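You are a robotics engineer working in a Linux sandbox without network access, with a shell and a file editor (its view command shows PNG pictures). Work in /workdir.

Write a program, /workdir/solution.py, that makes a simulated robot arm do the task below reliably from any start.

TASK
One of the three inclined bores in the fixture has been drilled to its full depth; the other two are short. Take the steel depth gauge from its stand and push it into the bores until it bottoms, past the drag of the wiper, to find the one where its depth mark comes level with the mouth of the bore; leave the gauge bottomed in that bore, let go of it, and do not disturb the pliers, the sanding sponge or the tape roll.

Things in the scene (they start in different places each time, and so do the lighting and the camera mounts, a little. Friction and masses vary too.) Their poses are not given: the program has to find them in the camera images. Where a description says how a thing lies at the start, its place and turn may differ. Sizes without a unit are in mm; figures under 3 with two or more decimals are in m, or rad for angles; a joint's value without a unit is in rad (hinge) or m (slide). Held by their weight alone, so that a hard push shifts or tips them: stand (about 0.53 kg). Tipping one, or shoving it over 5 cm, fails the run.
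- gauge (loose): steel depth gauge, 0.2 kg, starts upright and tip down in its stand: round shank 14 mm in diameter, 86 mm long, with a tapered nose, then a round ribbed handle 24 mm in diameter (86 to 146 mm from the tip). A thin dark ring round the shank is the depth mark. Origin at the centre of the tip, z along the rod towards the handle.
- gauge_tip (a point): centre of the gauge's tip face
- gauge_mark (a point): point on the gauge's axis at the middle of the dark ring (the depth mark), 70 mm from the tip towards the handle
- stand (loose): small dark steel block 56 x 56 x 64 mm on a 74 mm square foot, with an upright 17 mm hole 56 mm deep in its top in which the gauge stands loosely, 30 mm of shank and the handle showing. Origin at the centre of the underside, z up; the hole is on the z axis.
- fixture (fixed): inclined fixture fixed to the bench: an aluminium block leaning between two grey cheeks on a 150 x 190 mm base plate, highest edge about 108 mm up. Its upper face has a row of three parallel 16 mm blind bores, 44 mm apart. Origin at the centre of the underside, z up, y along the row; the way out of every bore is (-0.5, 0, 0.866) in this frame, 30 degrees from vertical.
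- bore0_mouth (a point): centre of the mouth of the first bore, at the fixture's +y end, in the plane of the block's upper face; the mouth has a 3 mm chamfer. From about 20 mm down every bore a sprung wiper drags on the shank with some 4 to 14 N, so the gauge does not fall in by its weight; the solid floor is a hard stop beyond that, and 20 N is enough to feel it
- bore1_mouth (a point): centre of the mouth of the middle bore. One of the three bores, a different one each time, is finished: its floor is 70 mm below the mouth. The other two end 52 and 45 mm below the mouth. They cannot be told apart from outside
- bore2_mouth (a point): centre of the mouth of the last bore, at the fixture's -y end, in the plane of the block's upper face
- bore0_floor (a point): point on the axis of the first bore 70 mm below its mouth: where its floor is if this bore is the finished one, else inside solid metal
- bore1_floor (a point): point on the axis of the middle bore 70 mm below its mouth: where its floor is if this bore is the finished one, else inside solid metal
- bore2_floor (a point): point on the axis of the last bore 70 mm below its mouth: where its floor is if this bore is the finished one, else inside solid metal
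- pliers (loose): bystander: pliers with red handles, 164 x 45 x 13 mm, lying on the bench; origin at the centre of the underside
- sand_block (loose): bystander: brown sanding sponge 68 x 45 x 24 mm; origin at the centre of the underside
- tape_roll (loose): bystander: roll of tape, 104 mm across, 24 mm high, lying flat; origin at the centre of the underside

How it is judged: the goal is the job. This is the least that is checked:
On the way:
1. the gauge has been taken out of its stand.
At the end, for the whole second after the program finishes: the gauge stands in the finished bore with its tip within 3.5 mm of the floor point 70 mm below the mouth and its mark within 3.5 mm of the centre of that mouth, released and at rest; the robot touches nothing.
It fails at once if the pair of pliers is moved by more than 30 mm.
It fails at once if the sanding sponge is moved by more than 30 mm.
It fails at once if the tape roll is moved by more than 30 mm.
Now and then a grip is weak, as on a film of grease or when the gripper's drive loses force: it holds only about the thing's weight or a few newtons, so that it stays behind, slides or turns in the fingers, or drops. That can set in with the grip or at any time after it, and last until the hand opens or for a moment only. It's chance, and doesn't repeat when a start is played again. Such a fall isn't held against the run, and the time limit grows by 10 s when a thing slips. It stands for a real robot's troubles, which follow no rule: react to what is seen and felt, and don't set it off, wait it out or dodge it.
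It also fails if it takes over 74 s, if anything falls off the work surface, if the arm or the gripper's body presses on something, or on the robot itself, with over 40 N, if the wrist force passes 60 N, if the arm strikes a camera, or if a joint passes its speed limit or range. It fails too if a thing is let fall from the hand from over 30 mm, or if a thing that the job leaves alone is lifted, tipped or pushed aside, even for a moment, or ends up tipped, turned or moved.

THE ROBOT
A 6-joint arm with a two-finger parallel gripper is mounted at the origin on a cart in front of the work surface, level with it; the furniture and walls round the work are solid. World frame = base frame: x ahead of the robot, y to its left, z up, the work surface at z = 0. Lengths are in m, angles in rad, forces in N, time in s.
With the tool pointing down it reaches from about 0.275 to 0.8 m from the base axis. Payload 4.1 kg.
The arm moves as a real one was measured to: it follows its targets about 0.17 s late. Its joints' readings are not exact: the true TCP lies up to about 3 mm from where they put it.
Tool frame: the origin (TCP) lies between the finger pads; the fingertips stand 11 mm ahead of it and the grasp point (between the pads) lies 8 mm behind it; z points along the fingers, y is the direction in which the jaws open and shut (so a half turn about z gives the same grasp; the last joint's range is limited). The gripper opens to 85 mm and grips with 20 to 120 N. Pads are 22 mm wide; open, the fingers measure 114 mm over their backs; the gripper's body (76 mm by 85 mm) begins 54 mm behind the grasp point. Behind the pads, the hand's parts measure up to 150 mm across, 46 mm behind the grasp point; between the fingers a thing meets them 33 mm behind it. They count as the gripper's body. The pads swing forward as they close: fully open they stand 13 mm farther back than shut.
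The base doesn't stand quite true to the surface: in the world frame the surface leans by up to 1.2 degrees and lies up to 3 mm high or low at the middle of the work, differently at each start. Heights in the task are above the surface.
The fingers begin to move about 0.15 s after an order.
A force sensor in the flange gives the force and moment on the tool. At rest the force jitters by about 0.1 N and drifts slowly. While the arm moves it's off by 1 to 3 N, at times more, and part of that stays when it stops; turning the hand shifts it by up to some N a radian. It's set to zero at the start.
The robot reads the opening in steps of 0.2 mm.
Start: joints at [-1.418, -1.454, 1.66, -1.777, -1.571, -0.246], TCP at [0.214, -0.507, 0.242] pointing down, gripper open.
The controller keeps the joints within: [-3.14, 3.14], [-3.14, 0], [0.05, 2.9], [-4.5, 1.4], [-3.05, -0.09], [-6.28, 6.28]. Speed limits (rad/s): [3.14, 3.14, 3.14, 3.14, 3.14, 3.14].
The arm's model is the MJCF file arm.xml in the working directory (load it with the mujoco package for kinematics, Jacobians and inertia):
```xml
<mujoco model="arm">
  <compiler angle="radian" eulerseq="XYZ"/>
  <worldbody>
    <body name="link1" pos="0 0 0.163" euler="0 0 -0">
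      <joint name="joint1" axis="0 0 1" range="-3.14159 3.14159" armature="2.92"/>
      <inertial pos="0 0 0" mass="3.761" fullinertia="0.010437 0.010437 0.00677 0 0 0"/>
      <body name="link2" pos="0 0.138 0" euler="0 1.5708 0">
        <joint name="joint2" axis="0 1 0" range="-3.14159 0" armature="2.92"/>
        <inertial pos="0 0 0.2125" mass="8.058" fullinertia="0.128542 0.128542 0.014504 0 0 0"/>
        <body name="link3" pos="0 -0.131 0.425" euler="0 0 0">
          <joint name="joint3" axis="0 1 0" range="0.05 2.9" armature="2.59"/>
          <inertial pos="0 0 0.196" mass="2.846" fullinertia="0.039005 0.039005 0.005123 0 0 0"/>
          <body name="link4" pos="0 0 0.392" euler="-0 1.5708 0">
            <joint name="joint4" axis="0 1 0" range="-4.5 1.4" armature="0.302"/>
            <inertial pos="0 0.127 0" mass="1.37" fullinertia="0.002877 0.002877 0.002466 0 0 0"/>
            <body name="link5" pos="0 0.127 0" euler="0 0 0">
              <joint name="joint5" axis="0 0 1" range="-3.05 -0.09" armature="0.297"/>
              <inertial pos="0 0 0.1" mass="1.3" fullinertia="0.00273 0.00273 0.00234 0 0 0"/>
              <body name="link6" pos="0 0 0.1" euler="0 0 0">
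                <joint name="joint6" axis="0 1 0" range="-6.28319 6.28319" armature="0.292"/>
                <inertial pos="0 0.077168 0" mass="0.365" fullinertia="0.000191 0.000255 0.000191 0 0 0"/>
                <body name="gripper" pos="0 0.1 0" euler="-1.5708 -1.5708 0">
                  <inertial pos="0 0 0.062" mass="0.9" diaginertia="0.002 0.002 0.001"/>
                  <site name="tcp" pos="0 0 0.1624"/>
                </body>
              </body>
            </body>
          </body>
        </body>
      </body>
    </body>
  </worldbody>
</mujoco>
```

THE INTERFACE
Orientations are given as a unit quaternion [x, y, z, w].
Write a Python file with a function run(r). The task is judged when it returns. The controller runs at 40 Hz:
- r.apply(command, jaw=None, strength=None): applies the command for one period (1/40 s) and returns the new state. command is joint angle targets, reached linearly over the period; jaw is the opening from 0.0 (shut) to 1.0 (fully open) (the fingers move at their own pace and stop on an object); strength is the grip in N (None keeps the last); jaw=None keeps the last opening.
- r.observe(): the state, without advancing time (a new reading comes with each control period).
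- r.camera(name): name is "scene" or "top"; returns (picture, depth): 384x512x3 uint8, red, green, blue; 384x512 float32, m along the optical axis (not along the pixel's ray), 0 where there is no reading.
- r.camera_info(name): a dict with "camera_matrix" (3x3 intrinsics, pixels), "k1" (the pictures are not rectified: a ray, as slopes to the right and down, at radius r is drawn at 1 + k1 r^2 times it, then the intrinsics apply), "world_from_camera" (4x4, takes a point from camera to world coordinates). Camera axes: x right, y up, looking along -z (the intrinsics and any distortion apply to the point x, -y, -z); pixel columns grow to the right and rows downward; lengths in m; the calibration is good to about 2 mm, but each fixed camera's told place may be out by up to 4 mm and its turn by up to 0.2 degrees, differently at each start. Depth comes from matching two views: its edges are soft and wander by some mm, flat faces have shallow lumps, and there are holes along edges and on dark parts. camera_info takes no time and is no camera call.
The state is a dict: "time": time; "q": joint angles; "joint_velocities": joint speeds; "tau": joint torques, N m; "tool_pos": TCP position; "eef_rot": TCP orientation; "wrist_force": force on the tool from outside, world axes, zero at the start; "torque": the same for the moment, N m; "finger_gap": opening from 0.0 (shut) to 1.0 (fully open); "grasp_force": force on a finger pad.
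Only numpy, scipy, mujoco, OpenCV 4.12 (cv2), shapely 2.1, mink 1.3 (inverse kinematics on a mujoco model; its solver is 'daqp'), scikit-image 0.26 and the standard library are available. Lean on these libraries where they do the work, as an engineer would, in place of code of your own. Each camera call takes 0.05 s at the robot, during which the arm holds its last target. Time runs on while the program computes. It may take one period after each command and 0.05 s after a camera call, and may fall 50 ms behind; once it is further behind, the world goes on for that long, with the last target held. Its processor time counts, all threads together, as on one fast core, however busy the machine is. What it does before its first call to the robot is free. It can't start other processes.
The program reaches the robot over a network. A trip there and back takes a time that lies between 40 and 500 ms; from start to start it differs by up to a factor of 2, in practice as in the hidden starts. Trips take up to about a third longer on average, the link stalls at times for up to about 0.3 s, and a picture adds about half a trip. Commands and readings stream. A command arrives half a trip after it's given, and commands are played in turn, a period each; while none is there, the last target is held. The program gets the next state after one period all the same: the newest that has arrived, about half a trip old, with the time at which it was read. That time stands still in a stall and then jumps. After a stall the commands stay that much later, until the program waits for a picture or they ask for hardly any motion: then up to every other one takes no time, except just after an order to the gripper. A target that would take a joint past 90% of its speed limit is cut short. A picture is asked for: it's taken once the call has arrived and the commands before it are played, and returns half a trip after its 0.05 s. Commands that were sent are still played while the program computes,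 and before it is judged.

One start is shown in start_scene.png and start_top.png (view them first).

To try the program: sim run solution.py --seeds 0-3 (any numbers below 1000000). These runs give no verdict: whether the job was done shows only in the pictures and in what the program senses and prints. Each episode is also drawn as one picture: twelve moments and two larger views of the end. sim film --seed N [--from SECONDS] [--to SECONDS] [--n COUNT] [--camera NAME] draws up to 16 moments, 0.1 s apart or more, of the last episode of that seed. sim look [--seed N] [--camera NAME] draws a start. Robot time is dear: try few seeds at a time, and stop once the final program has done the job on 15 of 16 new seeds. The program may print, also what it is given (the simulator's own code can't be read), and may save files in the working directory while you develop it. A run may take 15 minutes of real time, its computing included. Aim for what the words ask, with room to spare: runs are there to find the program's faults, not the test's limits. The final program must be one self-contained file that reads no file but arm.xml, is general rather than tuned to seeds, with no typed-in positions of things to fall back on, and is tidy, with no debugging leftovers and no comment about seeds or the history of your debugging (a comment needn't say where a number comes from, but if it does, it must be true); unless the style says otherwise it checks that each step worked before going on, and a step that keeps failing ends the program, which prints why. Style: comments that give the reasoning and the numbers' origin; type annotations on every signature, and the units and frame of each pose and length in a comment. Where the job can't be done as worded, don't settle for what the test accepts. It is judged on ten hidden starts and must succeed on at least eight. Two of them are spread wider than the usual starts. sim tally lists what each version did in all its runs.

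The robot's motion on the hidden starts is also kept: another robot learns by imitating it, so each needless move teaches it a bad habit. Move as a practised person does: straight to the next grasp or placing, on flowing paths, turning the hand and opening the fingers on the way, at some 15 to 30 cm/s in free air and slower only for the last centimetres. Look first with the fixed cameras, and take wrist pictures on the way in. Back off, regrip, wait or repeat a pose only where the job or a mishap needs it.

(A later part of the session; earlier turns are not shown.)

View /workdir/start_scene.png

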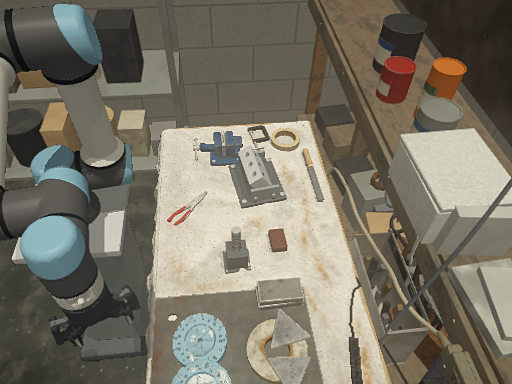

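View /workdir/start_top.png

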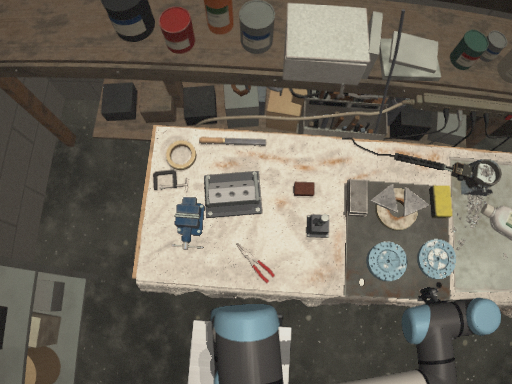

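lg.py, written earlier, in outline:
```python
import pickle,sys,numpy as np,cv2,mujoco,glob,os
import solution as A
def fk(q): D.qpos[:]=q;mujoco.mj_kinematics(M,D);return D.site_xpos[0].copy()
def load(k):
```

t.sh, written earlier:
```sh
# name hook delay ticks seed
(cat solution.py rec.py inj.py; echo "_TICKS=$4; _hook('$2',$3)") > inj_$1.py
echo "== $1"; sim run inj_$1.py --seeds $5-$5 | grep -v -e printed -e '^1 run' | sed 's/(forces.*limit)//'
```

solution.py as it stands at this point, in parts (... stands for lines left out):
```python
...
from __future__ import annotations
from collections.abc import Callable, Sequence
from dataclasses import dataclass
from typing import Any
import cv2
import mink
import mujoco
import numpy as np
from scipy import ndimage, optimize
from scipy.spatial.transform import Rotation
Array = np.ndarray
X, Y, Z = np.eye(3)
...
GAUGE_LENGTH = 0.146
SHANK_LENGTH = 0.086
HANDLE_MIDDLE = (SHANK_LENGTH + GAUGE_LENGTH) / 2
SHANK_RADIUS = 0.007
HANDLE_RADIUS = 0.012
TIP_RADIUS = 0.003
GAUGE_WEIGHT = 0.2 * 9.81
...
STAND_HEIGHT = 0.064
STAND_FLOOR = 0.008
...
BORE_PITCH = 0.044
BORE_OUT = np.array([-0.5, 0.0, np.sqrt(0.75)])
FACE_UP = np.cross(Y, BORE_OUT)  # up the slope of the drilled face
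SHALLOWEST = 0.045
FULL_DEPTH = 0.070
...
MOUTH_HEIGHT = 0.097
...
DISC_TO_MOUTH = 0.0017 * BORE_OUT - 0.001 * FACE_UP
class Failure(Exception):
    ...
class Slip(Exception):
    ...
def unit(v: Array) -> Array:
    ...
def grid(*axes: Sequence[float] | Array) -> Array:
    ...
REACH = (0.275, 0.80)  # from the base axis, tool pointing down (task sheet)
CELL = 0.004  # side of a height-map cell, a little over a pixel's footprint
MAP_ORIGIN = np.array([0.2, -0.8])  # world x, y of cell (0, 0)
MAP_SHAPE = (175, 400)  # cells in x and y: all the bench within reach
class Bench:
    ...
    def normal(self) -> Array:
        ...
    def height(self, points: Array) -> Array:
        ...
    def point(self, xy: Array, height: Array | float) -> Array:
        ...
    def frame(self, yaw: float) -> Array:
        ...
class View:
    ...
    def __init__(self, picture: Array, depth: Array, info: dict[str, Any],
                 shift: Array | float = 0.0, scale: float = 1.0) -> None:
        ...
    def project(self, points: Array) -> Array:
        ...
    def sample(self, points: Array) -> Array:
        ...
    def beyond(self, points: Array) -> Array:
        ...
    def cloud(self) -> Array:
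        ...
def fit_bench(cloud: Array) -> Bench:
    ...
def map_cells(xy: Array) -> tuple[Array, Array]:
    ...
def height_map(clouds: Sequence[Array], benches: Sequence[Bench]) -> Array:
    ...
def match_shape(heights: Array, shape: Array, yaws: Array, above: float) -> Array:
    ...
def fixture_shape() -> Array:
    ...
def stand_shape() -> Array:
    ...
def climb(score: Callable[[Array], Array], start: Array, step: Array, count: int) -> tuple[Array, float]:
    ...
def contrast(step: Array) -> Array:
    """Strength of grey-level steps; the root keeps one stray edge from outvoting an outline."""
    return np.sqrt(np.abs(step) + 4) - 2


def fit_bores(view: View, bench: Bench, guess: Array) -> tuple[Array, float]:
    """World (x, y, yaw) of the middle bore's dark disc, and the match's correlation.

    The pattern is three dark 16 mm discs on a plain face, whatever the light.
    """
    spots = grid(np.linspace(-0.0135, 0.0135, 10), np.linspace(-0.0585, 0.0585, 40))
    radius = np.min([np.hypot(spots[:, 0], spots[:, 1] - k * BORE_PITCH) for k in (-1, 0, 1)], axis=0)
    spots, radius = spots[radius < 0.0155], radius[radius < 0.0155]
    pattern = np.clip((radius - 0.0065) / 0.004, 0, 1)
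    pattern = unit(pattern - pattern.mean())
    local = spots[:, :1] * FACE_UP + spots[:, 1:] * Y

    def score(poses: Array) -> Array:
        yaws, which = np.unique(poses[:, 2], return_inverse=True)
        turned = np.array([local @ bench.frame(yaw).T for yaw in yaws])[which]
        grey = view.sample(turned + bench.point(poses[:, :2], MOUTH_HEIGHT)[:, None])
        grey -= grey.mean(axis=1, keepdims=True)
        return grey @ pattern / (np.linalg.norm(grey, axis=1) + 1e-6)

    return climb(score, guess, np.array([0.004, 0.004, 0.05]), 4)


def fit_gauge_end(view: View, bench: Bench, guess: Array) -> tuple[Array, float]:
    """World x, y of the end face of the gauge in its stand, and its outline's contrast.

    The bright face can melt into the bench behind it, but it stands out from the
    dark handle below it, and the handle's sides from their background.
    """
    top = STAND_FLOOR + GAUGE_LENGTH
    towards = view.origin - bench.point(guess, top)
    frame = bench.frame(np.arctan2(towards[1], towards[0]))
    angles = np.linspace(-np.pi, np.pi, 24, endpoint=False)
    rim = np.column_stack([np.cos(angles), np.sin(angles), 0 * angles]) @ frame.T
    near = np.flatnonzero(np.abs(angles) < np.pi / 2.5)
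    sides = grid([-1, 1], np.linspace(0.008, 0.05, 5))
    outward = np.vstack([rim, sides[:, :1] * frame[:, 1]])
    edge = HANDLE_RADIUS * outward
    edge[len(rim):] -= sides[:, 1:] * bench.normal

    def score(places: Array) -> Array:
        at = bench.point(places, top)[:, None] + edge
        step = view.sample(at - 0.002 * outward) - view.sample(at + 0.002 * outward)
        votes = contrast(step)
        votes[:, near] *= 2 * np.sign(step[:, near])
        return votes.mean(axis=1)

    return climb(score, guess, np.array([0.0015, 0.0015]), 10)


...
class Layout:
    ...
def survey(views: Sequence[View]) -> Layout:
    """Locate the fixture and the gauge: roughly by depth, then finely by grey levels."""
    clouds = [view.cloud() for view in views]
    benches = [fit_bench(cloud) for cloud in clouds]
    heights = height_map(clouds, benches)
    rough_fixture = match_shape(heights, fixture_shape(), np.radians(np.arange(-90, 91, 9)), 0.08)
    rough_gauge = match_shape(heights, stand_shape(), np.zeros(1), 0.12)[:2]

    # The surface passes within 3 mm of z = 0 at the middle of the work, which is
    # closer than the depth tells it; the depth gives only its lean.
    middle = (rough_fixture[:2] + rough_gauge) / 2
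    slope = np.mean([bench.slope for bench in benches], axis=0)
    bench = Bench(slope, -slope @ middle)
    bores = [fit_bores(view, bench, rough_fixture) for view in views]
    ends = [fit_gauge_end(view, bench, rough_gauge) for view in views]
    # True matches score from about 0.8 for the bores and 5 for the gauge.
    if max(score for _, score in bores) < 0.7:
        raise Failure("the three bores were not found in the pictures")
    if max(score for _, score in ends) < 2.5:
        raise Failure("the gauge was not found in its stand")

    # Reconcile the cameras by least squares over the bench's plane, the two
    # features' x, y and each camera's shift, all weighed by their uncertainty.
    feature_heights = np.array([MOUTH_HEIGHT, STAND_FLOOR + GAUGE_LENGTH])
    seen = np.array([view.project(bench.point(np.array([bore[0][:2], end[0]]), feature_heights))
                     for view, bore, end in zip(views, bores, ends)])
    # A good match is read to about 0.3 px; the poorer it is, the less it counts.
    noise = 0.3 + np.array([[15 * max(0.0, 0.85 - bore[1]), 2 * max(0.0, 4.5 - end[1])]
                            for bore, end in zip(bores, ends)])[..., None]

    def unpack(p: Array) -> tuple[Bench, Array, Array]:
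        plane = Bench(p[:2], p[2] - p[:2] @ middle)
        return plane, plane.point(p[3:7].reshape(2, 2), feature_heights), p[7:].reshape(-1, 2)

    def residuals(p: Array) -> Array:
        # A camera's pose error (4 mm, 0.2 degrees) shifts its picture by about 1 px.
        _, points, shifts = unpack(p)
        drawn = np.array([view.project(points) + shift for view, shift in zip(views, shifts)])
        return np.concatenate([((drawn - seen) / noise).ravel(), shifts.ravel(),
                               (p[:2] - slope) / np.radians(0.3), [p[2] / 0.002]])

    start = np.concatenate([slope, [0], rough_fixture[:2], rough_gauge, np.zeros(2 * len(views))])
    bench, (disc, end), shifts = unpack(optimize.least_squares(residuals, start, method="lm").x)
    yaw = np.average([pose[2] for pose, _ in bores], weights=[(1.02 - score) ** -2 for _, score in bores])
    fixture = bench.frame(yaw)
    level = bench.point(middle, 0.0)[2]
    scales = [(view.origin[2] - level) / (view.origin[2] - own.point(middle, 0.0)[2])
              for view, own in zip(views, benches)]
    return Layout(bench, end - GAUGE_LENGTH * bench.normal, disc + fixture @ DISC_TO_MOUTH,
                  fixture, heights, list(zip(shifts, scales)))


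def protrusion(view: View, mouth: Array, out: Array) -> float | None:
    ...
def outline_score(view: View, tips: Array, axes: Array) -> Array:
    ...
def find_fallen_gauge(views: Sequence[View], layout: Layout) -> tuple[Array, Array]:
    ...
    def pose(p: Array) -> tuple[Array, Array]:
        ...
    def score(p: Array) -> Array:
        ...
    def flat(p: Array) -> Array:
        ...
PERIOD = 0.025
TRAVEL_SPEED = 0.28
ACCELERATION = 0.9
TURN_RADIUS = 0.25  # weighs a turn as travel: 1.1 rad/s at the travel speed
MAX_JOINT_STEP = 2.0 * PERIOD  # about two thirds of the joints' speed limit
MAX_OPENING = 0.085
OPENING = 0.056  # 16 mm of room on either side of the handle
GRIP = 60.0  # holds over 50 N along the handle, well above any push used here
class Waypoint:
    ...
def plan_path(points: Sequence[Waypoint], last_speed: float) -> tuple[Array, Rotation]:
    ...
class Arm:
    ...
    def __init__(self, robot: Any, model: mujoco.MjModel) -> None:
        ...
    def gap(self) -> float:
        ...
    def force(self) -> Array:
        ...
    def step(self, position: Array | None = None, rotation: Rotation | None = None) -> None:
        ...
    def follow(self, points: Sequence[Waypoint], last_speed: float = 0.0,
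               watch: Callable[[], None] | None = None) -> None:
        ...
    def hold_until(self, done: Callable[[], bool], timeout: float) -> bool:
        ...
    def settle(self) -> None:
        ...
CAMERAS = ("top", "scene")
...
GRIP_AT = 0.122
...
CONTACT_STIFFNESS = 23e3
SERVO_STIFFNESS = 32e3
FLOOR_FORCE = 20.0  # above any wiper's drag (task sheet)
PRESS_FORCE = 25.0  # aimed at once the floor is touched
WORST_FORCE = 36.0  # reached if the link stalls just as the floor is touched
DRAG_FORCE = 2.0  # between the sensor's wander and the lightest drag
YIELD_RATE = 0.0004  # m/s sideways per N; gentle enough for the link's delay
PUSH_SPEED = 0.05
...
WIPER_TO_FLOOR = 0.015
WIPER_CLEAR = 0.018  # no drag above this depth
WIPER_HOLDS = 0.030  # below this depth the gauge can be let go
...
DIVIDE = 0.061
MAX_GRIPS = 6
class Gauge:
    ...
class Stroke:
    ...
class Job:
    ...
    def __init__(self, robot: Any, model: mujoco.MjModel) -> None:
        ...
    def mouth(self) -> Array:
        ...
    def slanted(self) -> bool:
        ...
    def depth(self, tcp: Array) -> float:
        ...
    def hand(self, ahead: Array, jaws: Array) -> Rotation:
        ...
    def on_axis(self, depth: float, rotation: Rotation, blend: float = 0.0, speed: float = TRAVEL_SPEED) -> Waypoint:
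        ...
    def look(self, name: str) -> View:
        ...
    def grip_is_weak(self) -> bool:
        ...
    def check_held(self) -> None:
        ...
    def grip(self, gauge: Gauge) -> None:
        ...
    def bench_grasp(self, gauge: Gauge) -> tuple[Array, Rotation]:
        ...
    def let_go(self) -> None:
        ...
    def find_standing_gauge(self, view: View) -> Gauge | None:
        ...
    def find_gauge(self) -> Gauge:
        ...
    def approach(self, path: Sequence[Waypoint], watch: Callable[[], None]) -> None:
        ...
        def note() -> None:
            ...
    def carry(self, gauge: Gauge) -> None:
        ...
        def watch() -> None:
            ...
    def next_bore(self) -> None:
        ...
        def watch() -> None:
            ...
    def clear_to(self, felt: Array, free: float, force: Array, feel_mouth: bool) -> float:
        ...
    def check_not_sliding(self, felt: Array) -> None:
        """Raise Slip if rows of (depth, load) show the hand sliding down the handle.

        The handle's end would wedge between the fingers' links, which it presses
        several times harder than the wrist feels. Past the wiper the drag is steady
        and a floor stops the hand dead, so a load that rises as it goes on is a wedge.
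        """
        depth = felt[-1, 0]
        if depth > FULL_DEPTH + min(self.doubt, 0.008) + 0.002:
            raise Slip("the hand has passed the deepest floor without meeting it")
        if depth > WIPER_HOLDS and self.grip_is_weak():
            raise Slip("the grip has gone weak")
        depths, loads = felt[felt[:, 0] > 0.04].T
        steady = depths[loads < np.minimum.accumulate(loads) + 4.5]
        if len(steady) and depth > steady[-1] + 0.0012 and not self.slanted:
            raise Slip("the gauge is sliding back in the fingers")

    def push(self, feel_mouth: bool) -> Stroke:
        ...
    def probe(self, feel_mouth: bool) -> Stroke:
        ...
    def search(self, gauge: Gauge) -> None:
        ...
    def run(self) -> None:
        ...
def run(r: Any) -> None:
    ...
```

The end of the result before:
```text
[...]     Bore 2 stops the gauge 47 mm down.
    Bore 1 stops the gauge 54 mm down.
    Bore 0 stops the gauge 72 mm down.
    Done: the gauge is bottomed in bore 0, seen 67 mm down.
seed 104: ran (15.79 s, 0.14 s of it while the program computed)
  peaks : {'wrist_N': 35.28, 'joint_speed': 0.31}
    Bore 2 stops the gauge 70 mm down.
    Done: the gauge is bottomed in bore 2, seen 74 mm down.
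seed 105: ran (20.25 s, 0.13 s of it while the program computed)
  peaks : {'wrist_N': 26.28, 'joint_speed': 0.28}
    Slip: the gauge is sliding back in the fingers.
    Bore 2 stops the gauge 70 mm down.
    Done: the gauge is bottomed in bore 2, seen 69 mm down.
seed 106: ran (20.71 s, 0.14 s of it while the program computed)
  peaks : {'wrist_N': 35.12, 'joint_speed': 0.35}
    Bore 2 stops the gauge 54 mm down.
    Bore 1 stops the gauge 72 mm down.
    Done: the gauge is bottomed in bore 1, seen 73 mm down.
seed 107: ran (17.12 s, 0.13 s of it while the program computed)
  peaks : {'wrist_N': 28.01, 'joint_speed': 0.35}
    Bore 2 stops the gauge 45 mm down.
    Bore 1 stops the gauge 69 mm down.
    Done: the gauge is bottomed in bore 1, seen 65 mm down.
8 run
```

```bash
cd /workdir; sim film --seed 105 --from 6 --to 20 --n 12;sim film --seed 101 --from 3 --to 8 --n 12; ls -t pics | head -12
```

```text
picture: /workdir/pics/part_2_105.png
picture: /workdir/pics/part_3_101.png
part_3_101.png
part_2_105.png
film_53_107.png
film_53_106.png
film_53_105.png
film_53_104.png
film_53_103.png
film_53_102.png
film_53_101.png
film_53_100.png
film_45_4.png
film_44_3.png
```

View /workdir/pics/film_53_105.png

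View /workdir/pics/part_3_101.png

```bash
cd /workdir; cat solution.py rec.py > dev.py; sim run dev.py --seeds 105-105 | grep -v -e printed -e drawn; python lg.py last 4 25 >/dev/null
```

View /workdir/pics/z.png

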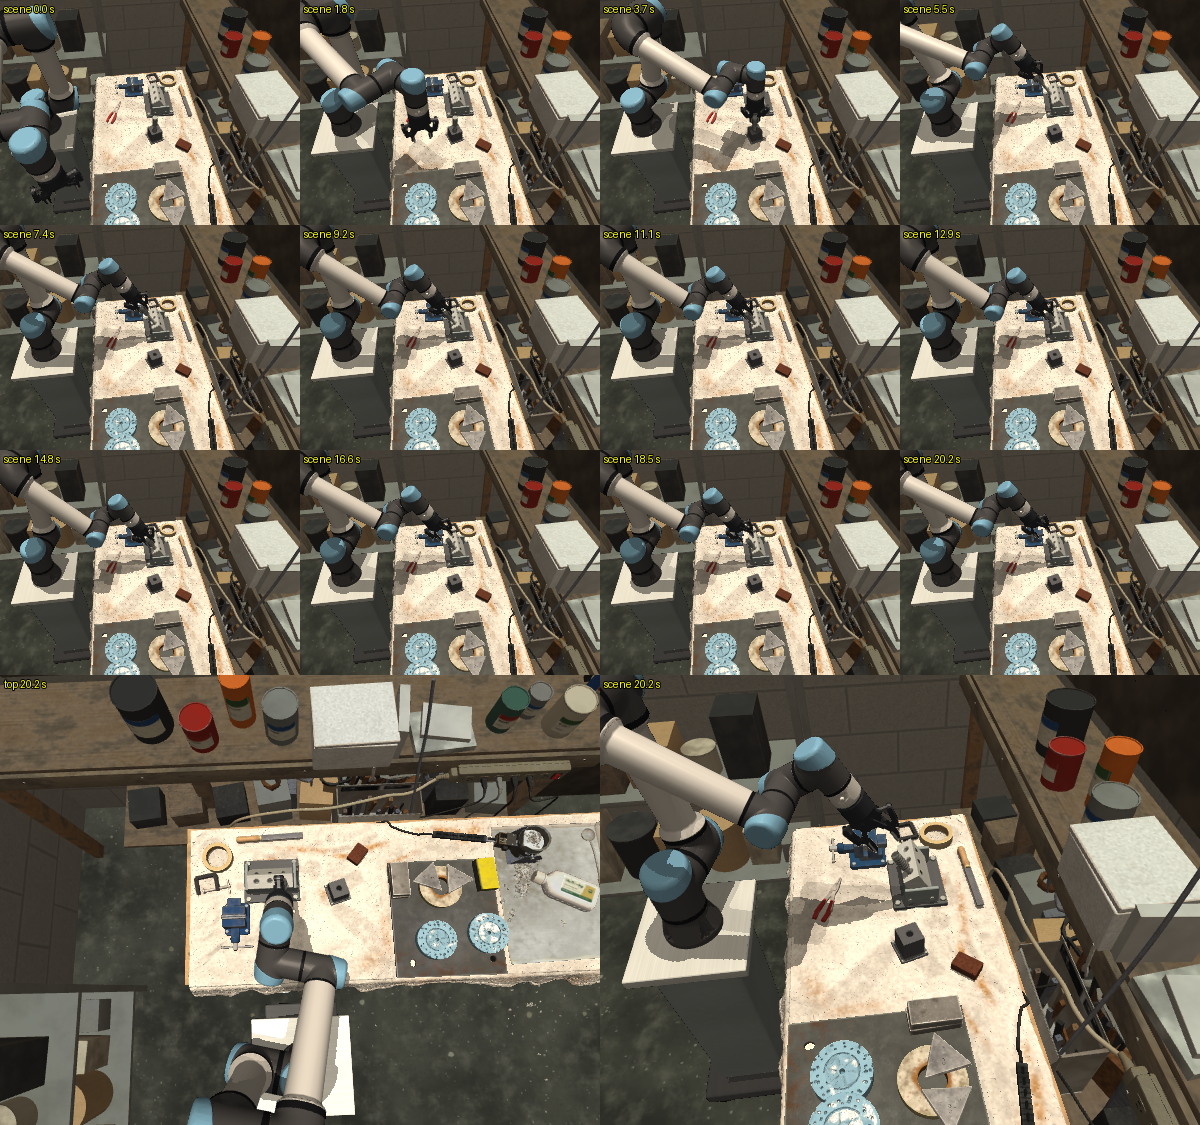

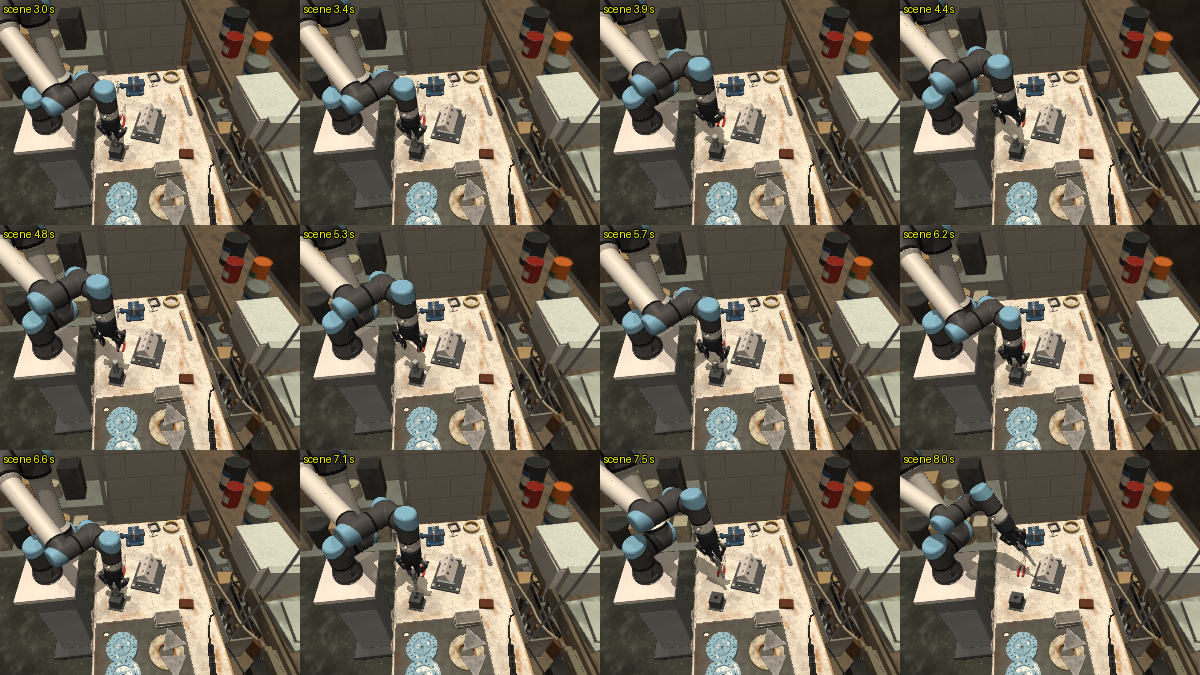

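```text
seed 105: ran (16.12 s, 0.14 s of it while the program computed)
  peaks (forces smoothed over 0.04 s; joint_speed as a share of its limit): {'wrist_N': 29.73, 'joint_speed': 0.28}
    log 256695
    13.4 Bore 2 stops the gauge 70 mm down.
    14.6 Done: the gauge is bottomed in bore 2, seen 71 mm down.
1 run
```

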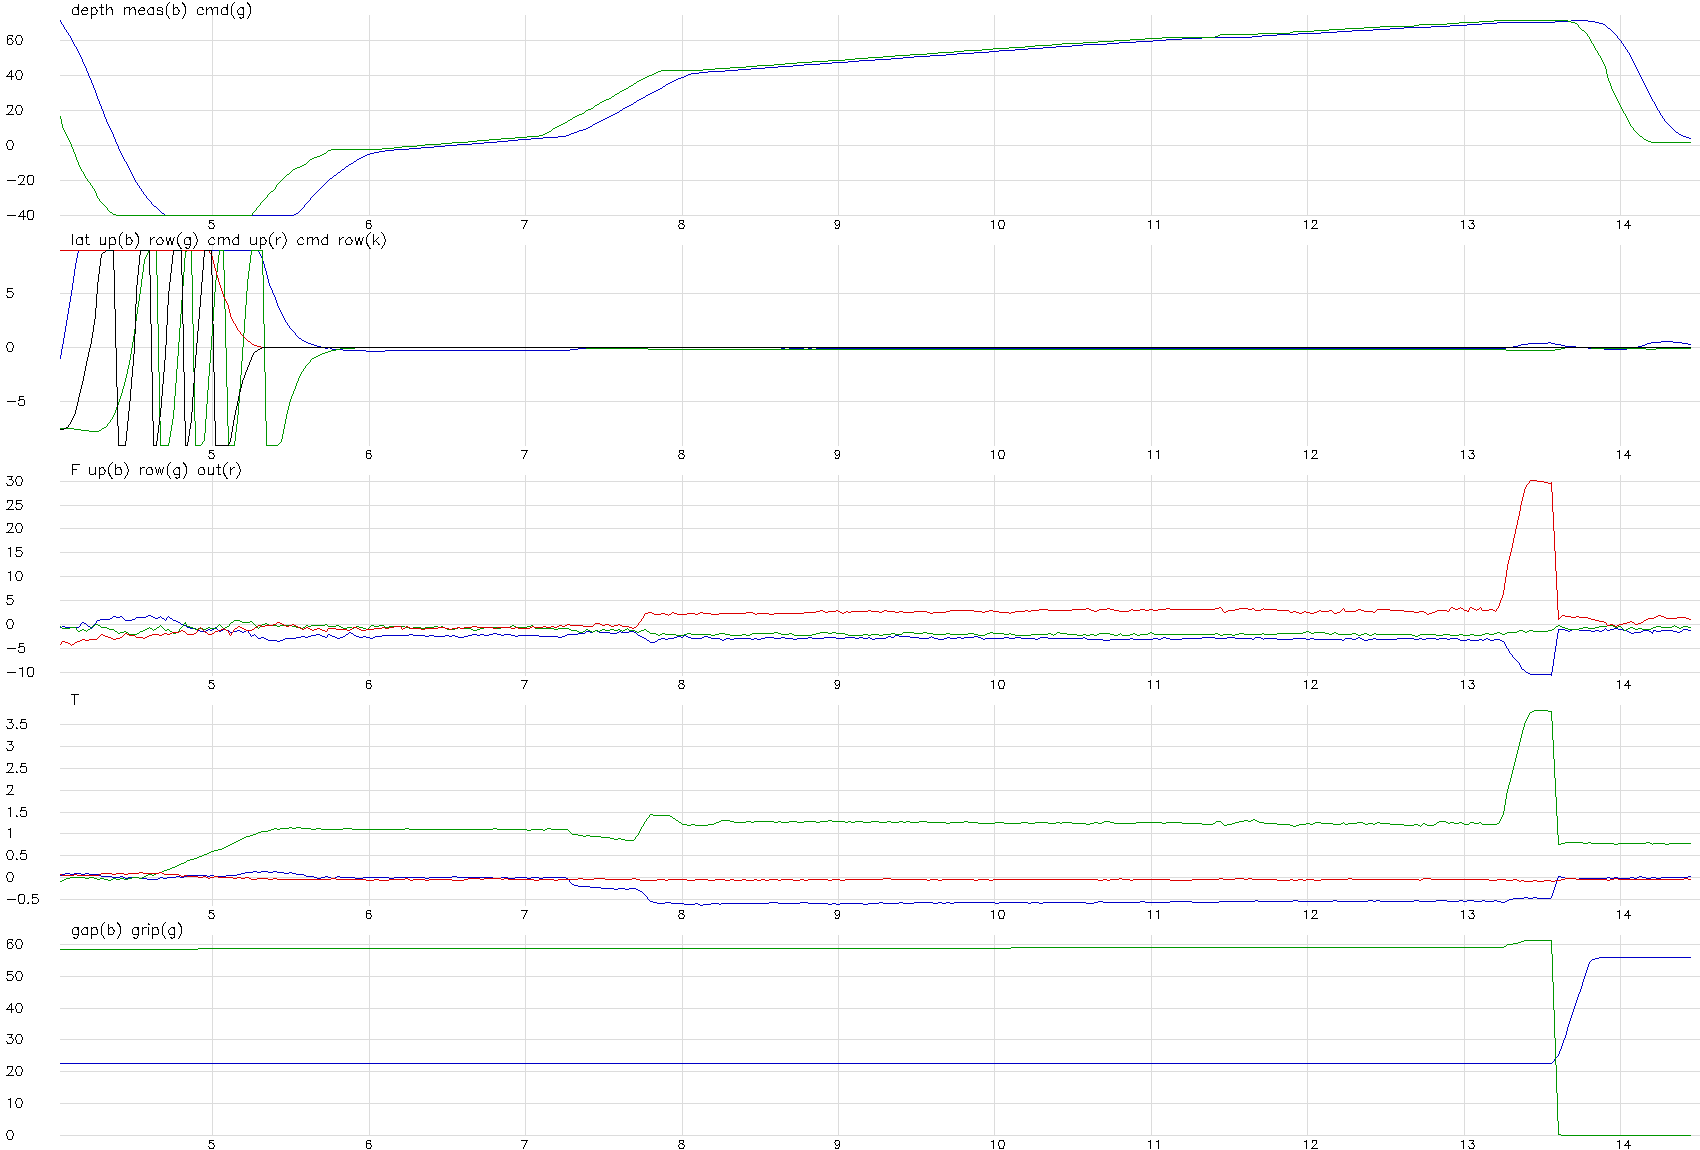

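```bash
cd /workdir; python - <<'E'
s=open('solution.py').read()
a='''        steady = depths[loads < np.minimum.accumulate(loads) + 4.5]
        if len(steady) and depth > steady[-1] + 0.0012 and not self.slanted:
'''
b='''        steady = np.flatnonzero(loads < np.minimum.accumulate(loads) + 4.5)
        raised = depths[steady.max(initial=0) + 1:]  # since the load was last steady
        if len(raised) and depth > raised[0] + 0.001 and not self.slanted:
'''
assert a in s;open('solution.py','w').write(s.replace(a,b))
E
bash t.sh palm push 85 400 12; sim run solution.py --seeds 200-207 | grep -v -e printed -e drawn | sed 's/(forces.*limit)//'
```

```text
== palm
seed 12: ran (26.49 s, 0.12 s of it while the program computed)
  peaks : {'wrist_N': 23.43, 'joint_speed': 0.37}
    log 221700
    13.9 Slip: the gauge is sliding back in the fingers.
    16.3 offset [0. 0.] dragged 0
    16.3 Bore 2 stops the gauge 42 mm down.
    23.6 offset [0. 0.] dragged 20
    23.6 Bore 1 stops the gauge 66 mm down.
    24.9 Done: the gauge is bottomed in bore 1, seen 74 mm down.
seed 12 drawn, picture: /workdir/pics/film_55_12.png
seed 200: ran (20.81 s, 0.13 s of it while the program computed)
  peaks : {'wrist_N': 24.34, 'joint_speed': 0.27}
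    Bore 2 stops the gauge 45 mm down.
    Bore 1 stops the gauge 70 mm down.
    Done: the gauge is bottomed in bore 1, seen 71 mm down.
seed 201: ran (24.22 s, 0.12 s of it while the program computed)
  peaks : {'wrist_N': 27.24, 'joint_speed': 0.3}
    Bore 2 stops the gauge 51 mm down.
    Bore 1 stops the gauge 44 mm down.
    Bore 0 stops the gauge 69 mm down.
    Done: the gauge is bottomed in bore 0, seen 68 mm down.
seed 202: ran (19.62 s, 0.14 s of it while the program computed)
  peaks : {'wrist_N': 29.21, 'joint_speed': 0.37}
    Bore 2 stops the gauge 51 mm down.
    Bore 1 stops the gauge 69 mm down.
    Done: the gauge is bottomed in bore 1, seen 70 mm down.
seed 203: ran (17.06 s, 0.14 s of it while the program computed)
  peaks : {'wrist_N': 26.32, 'joint_speed': 0.32}
    Bore 2 stops the gauge 70 mm down.
    Done: the gauge is bottomed in bore 2, seen 73 mm down.
seed 204: ran (27.25 s, 0.13 s of it while the program computed)
  peaks : {'wrist_N': 31.38, 'joint_speed': 0.33}
    Bore 2 stops the gauge 45 mm down.
    Bore 1 stops the gauge 38 mm down.
    The gauge is seen only 42 mm down.
    Bore 1 stops the gauge 42 mm down.
    Bore 0 stops the gauge 66 mm down.
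    Done: the gauge is bottomed in bore 0, seen 67 mm down.
seed 205: ran (1.76 s, 0.12 s of it while the program computed)
  peaks : {'wrist_N': 0.02, 'joint_speed': 0.0}
    Stopped: the three bores were not found in the pictures.
seed 206: ran (22.72 s, 0.12 s of it while the program computed)
  peaks : {'wrist_N': 26.02, 'joint_speed': 0.27}
    Bore 2 stops the gauge 45 mm down.
    Bore 1 stops the gauge 52 mm down.
    Bore 0 stops the gauge 70 mm down.
    Done: the gauge is bottomed in bore 0, seen 71 mm down.
seed 207: ran (23.08 s, 0.13 s of it while the program computed)
  peaks : {'wrist_N': 26.75, 'joint_speed': 0.29}
    Bore 2 stops the gauge 51 mm down.
    Bore 1 stops the gauge 44 mm down.
    Bore 0 stops the gauge 68 mm down.
    Done: the gauge is bottomed in bore 0, seen 68 mm down.
8 run
```

```bash
cd /workdir; cat solution.py rec.py > dev.py; sim run dev.py --seeds 204-204 | grep -v -e printed -e drawn; sim run dev.py --seeds 205-205 | grep -v -e printed -e drawn; cp $(ls -t data/log_* | head -1) data/log_f205.pkl; python - <<'E'
from lg import *
from solution import *
log,pics,_=load('f205');V=[View(*p[2],p[3]) for p in pics[:2]]
cl=[v.cloud() for v in V];B=[fit_bench(c) for c in cl];H=height_map(cl,B)
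f=match_shape(H,fixture_shape(),np.radians(np.arange(-90,91,9)),.08);print(f,match_shape(H,stand_shape(),np.zeros(1),.12),B)
b=Bench(B[0].slope,-B[0].slope@f[:2]);print([fit_bores(v,b,f) for v in V])
h=cv2.applyColorMap((np.clip(np.nan_to_num(H)/.16,0,1)*255).astype(np.uint8),cv2.COLORMAP_TURBO);h[np.isnan(H)]=0;h[map_cells(f[:2])]=255
cv2.imwrite('pics/z2.png',np.vstack([cv2.resize(np.hstack([p[2][0][...,::-1] for p in pics[:2]]),(1600,600)),cv2.resize(h[::-1,::-1],None,fx=4,fy=4,interpolation=0)]))
E
```

View /workdir/pics/z2.png

```text
seed 204: ran (24.87 s, 0.13 s of it while the program computed)
  peaks (forces smoothed over 0.04 s; joint_speed as a share of its limit): {'wrist_N': 28.43, 'joint_speed': 0.33}
    log 228021
    10.8 Bore 2 stops the gauge 52 mm down.
    13.9 Bore 1 stops the gauge 45 mm down.
    21.8 Bore 0 stops the gauge 69 mm down.
    23.2 Done: the gauge is bottomed in bore 0, seen 71 mm down.
1 run
seed 205: ran (2.08 s, 0.13 s of it while the program computed)
  peaks (forces smoothed over 0.04 s; joint_speed as a share of its limit): {'wrist_N': 0.02, 'joint_speed': 0.0}
    log 227054
    0.4 Stopped: the three bores were not found in the pictures.
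1 run
[ 0.612     -0.076     -0.4712389] [ 0.4   -0.236  0.   ] [Bench(slope=array([ 0.00014942, -0.00243836]), offset=np.float64(0.005337992736152736)), Bench(slope=array([-0.00155767, -0.00454777]), offset=np.float64(0.013818912985719746))]
[(array([ 0.6095   , -0.0735   , -0.4274889]), 0.5201734904377895), (array([ 0.6075   , -0.0865   , -0.6743639]), 0.24913161069778417)]
```

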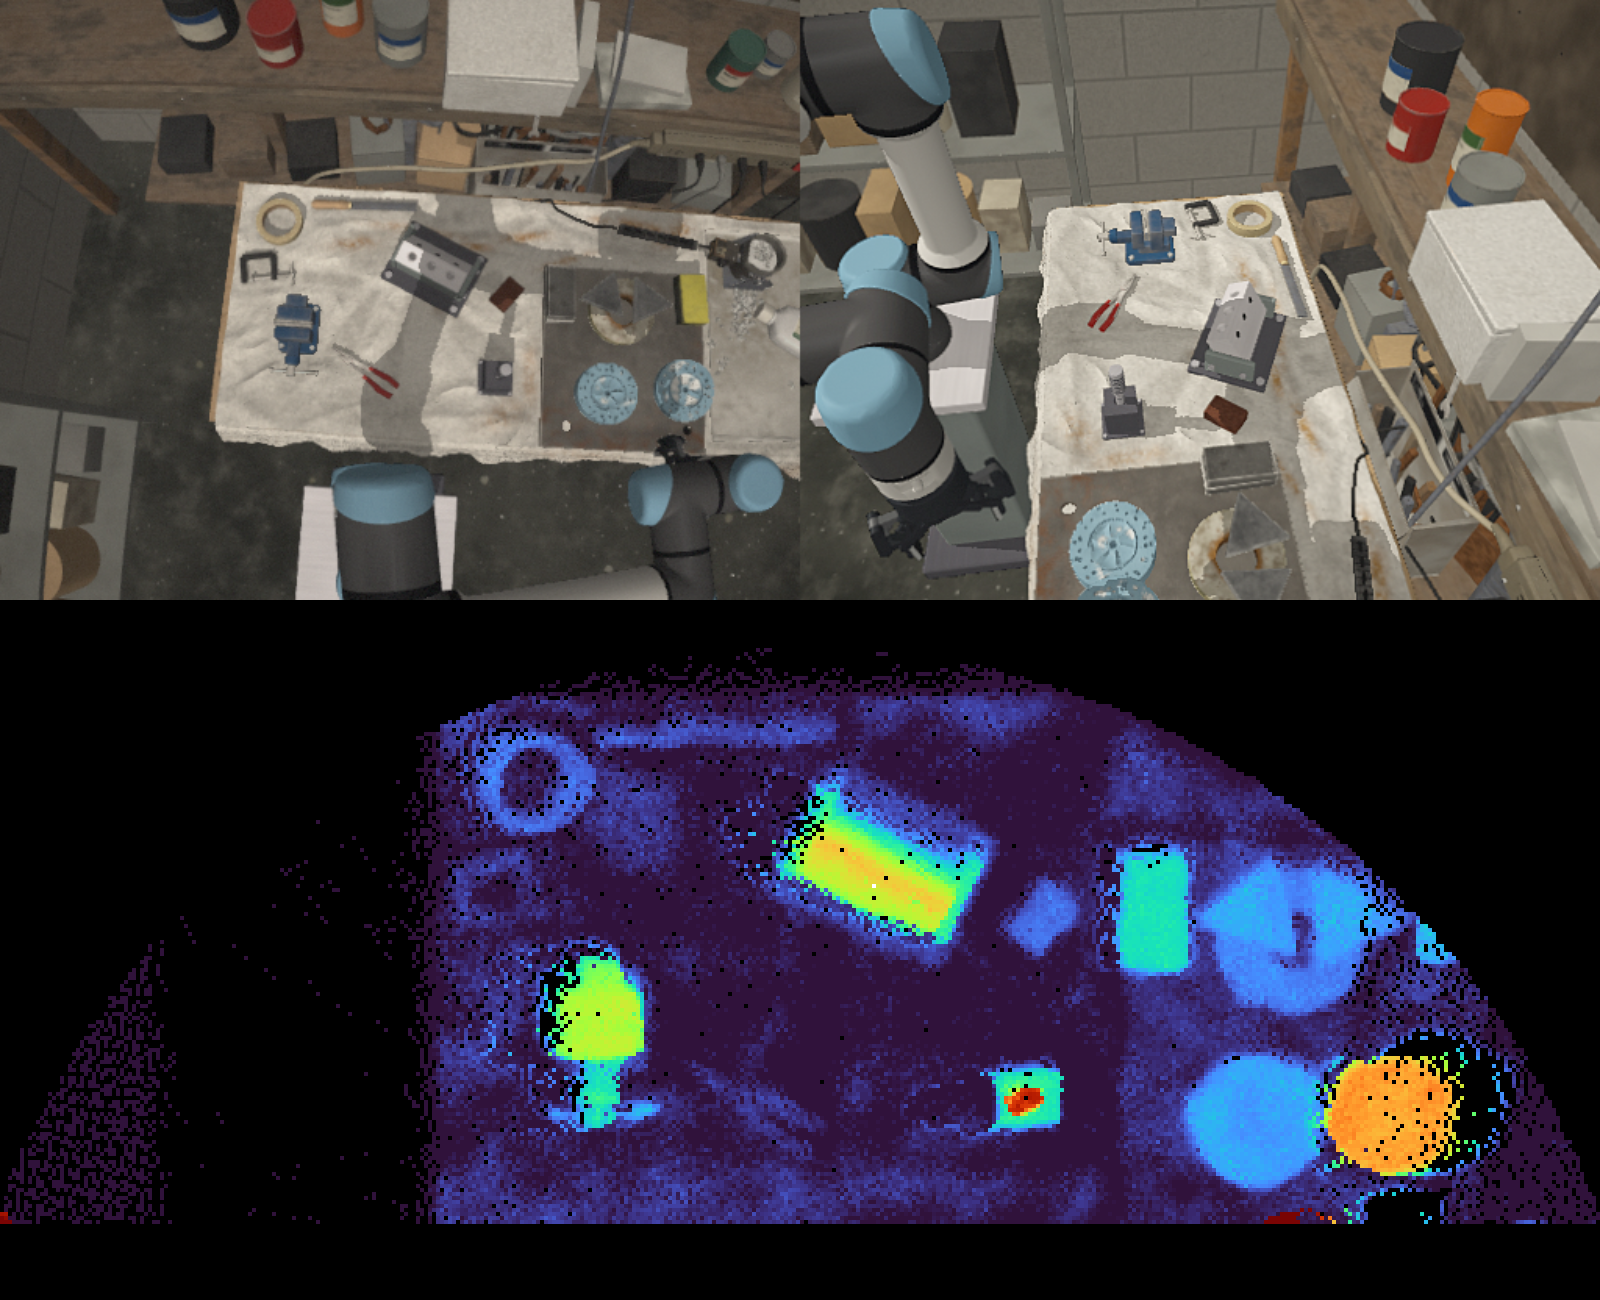

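```bash
cd /workdir; cat > tf.py <<'E'
from lg import *
import solution as S
from solution import *
def starts():
    for s in range(12):
        d=pickle.load(open(f'data/s{s}.pkl','rb'));yield f's{s}',[View(*d[n][0],d[n+'_info']) for n in CAMERAS]
    for k in('221700','274066','221828','256695','228021','f205'):
        yield k,[View(*p[2],p[3]) for p in load(k)[1][:2]]
def fit_new(view,bench,guess):
    spots=grid(*[np.linspace(-0.0135,0.0135,10)]*2);radius=np.hypot(*spots.T)
    spots,radius=spots[radius<0.0145],radius[radius<0.0145]
    pattern=np.clip((radius-0.0065)/0.004,0,1);pattern=unit(pattern-pattern.mean())
    local=spots[:,:1]*FACE_UP+spots[:,1:]*Y+np.array([-1,0,1])[:,None,None]*BORE_PITCH*Y
    def score(poses):
        yaws,which=np.unique(poses[:,2],return_inverse=True)
        turned=np.array([local@bench.frame(y).T for y in yaws])[which]
        grey=view.sample(turned+bench.point(poses[:,:2],MOUTH_HEIGHT)[:,None,None])
        grey-=grey.mean(axis=-1,keepdims=True)
        c=grey@pattern/(np.linalg.norm(grey,axis=-1)+1e-6)
        return (c*abs(c)).mean(axis=1)
    p,s=climb(score,guess,np.array([0.004,0.004,0.05]),4);return p,np.sqrt(max(s,0))
if __name__=='__main__':
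  T=[]
  for k,V in starts():
    cl=[v.cloud() for v in V];B=[fit_bench(c) for c in cl];H=height_map(cl,B)
    f=match_shape(H,fixture_shape(),np.radians(np.arange(-90,91,9)),.08);b=Bench(B[0].slope,-B[0].slope@f[:2]);o=[]
    for v in V:
        (p,s),(q,t)=fit_bores(v,b,f),fit_new(v,b,f);o.append('%.2f->%.2f d %s rough %s'%(s,t,((q-p)*[1e3,1e3,57.3]).round(1),((q-f)*[1e3,1e3,57.3]).round()))
        if k=='f205':
            c=v.project(b.point(f[:2],.097))-35;I=cv2.cvtColor(cv2.warpAffine(v.grey,np.array([[10,0,-10*c[0]],[0,10,-10*c[1]]]),(700,700),flags=cv2.INTER_CUBIC).clip(0,255).astype(np.uint8),8)
            for j in(-1,0,1):cv2.circle(I,tuple(((v.project(b.point(q[:2],.097)+j*.044*b.frame(q[2])[:,1])-c)*10).astype(int)),3,(0,0,255),-1)
            T.append(I)
    print(k,*o,sep=' | ')
  cv2.imwrite('pics/z2.png',np.hstack(T))
E
python tf.py
```

View /workdir/pics/z2.png

```text
s0 | 0.95->0.95 d [ 0.   0.  -0.2] rough [ 0.  1. -1.] | 0.94->0.93 d [0.  0.  0.2] rough [-3.  6. -1.]
s1 | 0.96->0.96 d [0. 0. 0.] rough [-6. -2.  6.] | 0.90->0.90 d [ 0.   0.  -0.2] rough [-1. -8.  6.]
s2 | 0.96->0.96 d [0. 0. 0.] rough [ 0. 10. -6.] | 0.95->0.94 d [0.2 0.2 0. ] rough [-5. 12. -6.]
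s3 | 0.96->0.95 d [0. 0. 0.] rough [-7.  4. -3.] | 0.97->0.96 d [-0.2  0.  -0.4] rough [-7.  1. -4.]
s4 | 0.97->0.97 d [0. 0. 0.] rough [-5. 12. -5.] | 0.94->0.93 d [ 0.   0.  -0.2] rough [-4. 14. -5.]
s5 | 0.97->0.96 d [-0.2 -0.3 -0.2] rough [-2.  5.  1.] | 0.93->0.92 d [0.2 0.3 0. ] rough [0. 2. 1.]
s6 | 0.95->0.95 d [0. 0. 0.] rough [-0. -5. -4.] | 0.91->0.91 d [ 0.   0.  -0.2] rough [ 0. -1. -4.]
s7 | 0.96->0.96 d [0.  0.3 0. ] rough [ 3. -4. -3.] | 0.94->0.94 d [0.2 0.  0. ] rough [ 0. -3. -3.]
s8 | 0.97->0.96 d [0. 0. 0.] rough [-3. -5.  1.] | 0.95->0.95 d [ 0.   0.  -0.2] rough [ 2. -8.  1.]
s9 | 0.96->0.96 d [0. 0. 0.] rough [-0. -2.  4.] | 0.92->0.92 d [ 0.   0.  -0.2] rough [-6. -0.  4.]
s10 | 0.96->0.96 d [0. 0. 0.] rough [-8. -7. -1.] | 0.84->0.84 d [ 0. -0.  0.] rough [-4. -3. -2.]
s11 | 0.96->0.96 d [ 0.   0.  -0.2] rough [-0.  7.  1.] | 0.78->0.78 d [0.  0.3 0.2] rough [3. 5. 2.]
221700 | 0.94->0.94 d [ 0.  -0.3  0.2] rough [-2. -2. -2.] | 0.83->0.83 d [ 0.  -0.3  0. ] rough [ 0. -5. -2.]
274066 | 0.96->0.96 d [0.  0.3 0. ] rough [-3. -5.  2.] | 0.84->0.83 d [0.2 0.  0. ] rough [-5. -4.  2.]
221828 | 0.96->0.96 d [0. 0. 0.] rough [-7.  8.  2.] | 0.98->0.97 d [0. 0. 0.] rough [-6.  5.  1.]
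256695 | 0.96->0.95 d [ 0.   0.  -0.2] rough [4. 2. 0.] | 0.93->0.93 d [0. 0. 0.] rough [-1. -2.  0.]
228021 | 0.94->0.94 d [0.  0.  0.2] rough [ 2.  5. -1.] | 0.90->0.90 d [ 0.  0. -0.] rough [ 2.  8. -1.]
f205 | 0.52->0.94 d [-0.2  0.  -0. ] rough [-3.  3.  3.] | 0.25->0.50 d [ 4.7 13.7 18.4] rough [0. 3. 7.]
```

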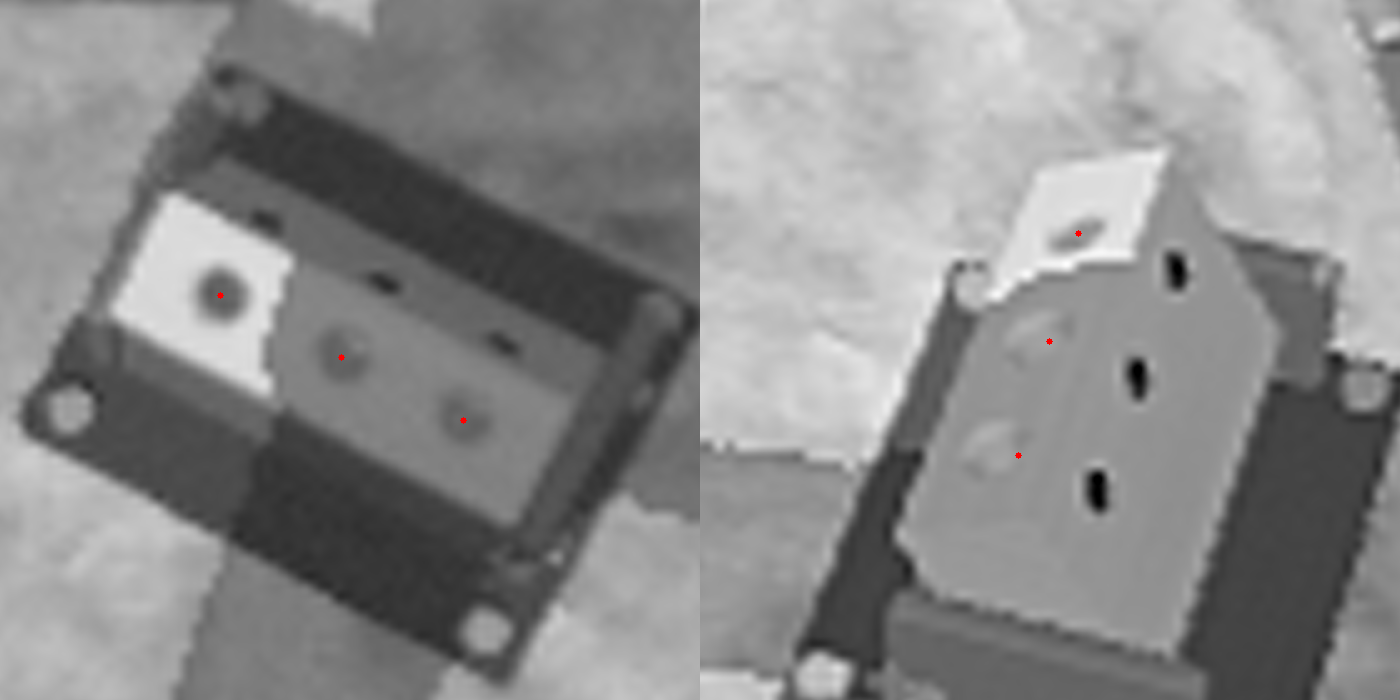

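```bash
cd /workdir; python - <<'E'
s=open('solution.py').read()
a=s.index("    The pattern is three dark 16 mm discs");b=s.index("def fit_gauge_end")
s=s[:a]+'''    The pattern is three dark 16 mm discs on a plain face. The arm's shadow may lie
    across the face, so each disc is correlated on its own, with the mean and the
    slope of its patch's grey levels taken out.
    """
    spots = grid(*[np.linspace(-0.0135, 0.0135, 10)] * 2)
    spots = spots[np.hypot(*spots.T) < 0.0145]
    shading = np.linalg.qr(np.column_stack([spots, np.ones(len(spots))]))[0]
    pattern = np.clip((np.hypot(*spots.T) - 0.0065) / 0.004, 0, 1)
    pattern = unit(pattern - pattern.mean())
    local = spots[:, :1] * FACE_UP + spots[:, 1:] * Y + np.array([-1, 0, 1])[:, None, None] * BORE_PITCH * Y

    def score(poses: Array) -> Array:
        yaws, which = np.unique(poses[:, 2], return_inverse=True)
        turned = np.array([local @ bench.frame(yaw).T for yaw in yaws])[which]
        grey = view.sample(turned + bench.point(poses[:, :2], MOUTH_HEIGHT)[:, None, None])
        grey = grey - grey @ shading @ shading.T
        match = np.maximum(grey @ pattern, 0) / (np.linalg.norm(grey, axis=-1) + 1e-6)
        return np.sqrt((match**2).mean(axis=1))

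    return climb(score, guess, np.array([0.003, 0.004, 0.04]), 5)


'''+s[b:]
s=s.replace("    # True matches score from about 0.8 for the bores and 5 for the gauge.\n    if max(score for _, score in bores) < 0.7:","    # In even light the better view scores over 0.9 for the bores and 5 for the gauge.\n    if max(score for _, score in bores) < 0.55:")
open('solution.py','w').write(s)
E
cat > ts.py <<'E'
from tf import *
import copy,time
rng=np.random.default_rng(0);E=[];fails=0
for k,V in starts():
    t=time.process_time();L=survey(V);t=time.process_time()-t;yaw=lambda L:np.arctan2(L.fixture[1,0],L.fixture[0,0])
    print(k,'%.2f'%t,(L.mouth*1e3).round(1),(L.stand_floor*1e3).round(1),np.degrees(yaw(L)).round(1),[round(fit_bores(v,L.bench,np.r_[L.mouth[:2],yaw(L)])[1],2) for v in V])
    for i in range(12):
        W=[copy.copy(v) for v in V];c=(L.mouth+rng.uniform(-.05,.05)*L.fixture[:,1]+rng.uniform(-.01,.01)*L.fixture[:,0]) if i<9 else L.stand_floor+[0,0,.146]+rng.uniform(-.008,.008,3)
        a=yaw(L)+np.pi/2+(rng.normal()*.1 if i<3 else rng.uniform(0,6.28));sg=rng.choice([-1,1]);d=np.array([np.cos(a),np.sin(a),0]);d=d+(np.tan(np.pi/6)*(d@L.fixture[:,0])*Z if i<9 else 0)
        for w in W:
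            p,q=w.project(c),w.project(c+.02*d);n=unit(q-p);u,v=np.meshgrid(np.arange(512),np.arange(384))
            w.grey=(w.grey*(1-.42*np.clip(.5+sg*((u-p[0])*n[1]-(v-p[1])*n[0]),0,1))).astype(np.float32)
        try:M=survey(W);E.append([i,np.linalg.norm(M.mouth-L.mouth)*1e3,np.linalg.norm(M.stand_floor-L.stand_floor)*1e3,abs(np.degrees(yaw(M)-yaw(L)))])
        except Failure as e:fails+=1;print('  fail',i,e)
E=np.array(E)
for nm,m in(('along row',E[:,0]<3),('any',(E[:,0]>=3)&(E[:,0]<9)),('gauge',E[:,0]>=9)):print(nm,np.percentile(E[m,1:],[50,90,100],axis=0).round(1).T.tolist())
print('fails',fails)
E
OMP_NUM_THREADS=1 python ts.py
```

```text
s0 0.19 [616.2 -88.9  98.5] [ 435.9 -232.3    8.9] -10.3 [0.95, 0.94]
s1 0.16 [579.3  71.5  96.1] [ 526.3 -235.     7.8] 15.4 [0.96, 0.9]
s2 0.15 [607.4  -1.9  99.2] [ 522.2 -168.7    7.8] 3.2 [0.96, 0.94]
s3 0.16 [607.1   5.9  97.9] [ 528.5 -184.8    7.3] 23.5 [0.95, 0.96]
s4 0.15 [574.3  -6.9  97.8] [ 627.9 -174.6    8.7] 3.7 [0.97, 0.93]
s5 0.16 [533.3 -61.1  98.3] [ 544.8 -226.1    6.1] 1.0 [0.96, 0.92]
s6 0.15 [497.9 -47.4  98.4] [ 510.  -227.9    8.8] 5.1 [0.95, 0.91]
s7 0.14 [603.4  47.9  99.3] [ 490.2 -118.4    7.3] 6.1 [0.96, 0.94]
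s8 0.15 [566.2  73.9  96.8] [ 538.4 -116.4    8.6] 10.0 [0.96, 0.95]
s9 0.15 [626.8  42.7  96.2] [ 520.4 -231.8   10.7] 4.1 [0.96, 0.92]
s10 0.18 [599.7  -9.8  98.1] [ 501.8 -243.9    9. ] -10.4 [0.96, 0.84]
s11 0.18 [571.4  62.7  96.1] [ 496.2 -141.4    8.6] -26.1 [0.96, 0.81]
221700 0.17 [593.5 -54.2  97.6] [ 407.1 -132.     7. ] -38.1 [0.94, 0.83]
274066 0.17 [558.6 -36.2  97. ] [ 419.1 -215.5    9.3] -25.1 [0.96, 0.84]
221828 0.17 [592.7  26.3  96.5] [ 445.1 -176.8    8.7] 37.2 [0.97, 0.98]
256695 0.16 [587.6  84.6  96.9] [ 560.6 -143.3    8.5] 0.2 [0.95, 0.93]
228021 0.16 [600.2  30.2  98.4] [ 526.3 -145.4    8.1] -9.9 [0.94, 0.9]
f205 0.16 [607.6 -72.4  97.7] [ 398.3 -226.6    8.5] -24.8 [0.95, 0.55]
along row [[0.5, 1.3, 7.0], [0.2, 0.5, 1.3], [0.3, 1.3, 5.3]]
any [[0.4, 0.9, 2.7], [0.1, 0.6, 1.2], [0.1, 0.8, 2.5]]
gauge [[0.1, 0.4, 1.1], [0.4, 0.7, 2.5], [0.0, 0.0, 0.7]]
fails 0
```

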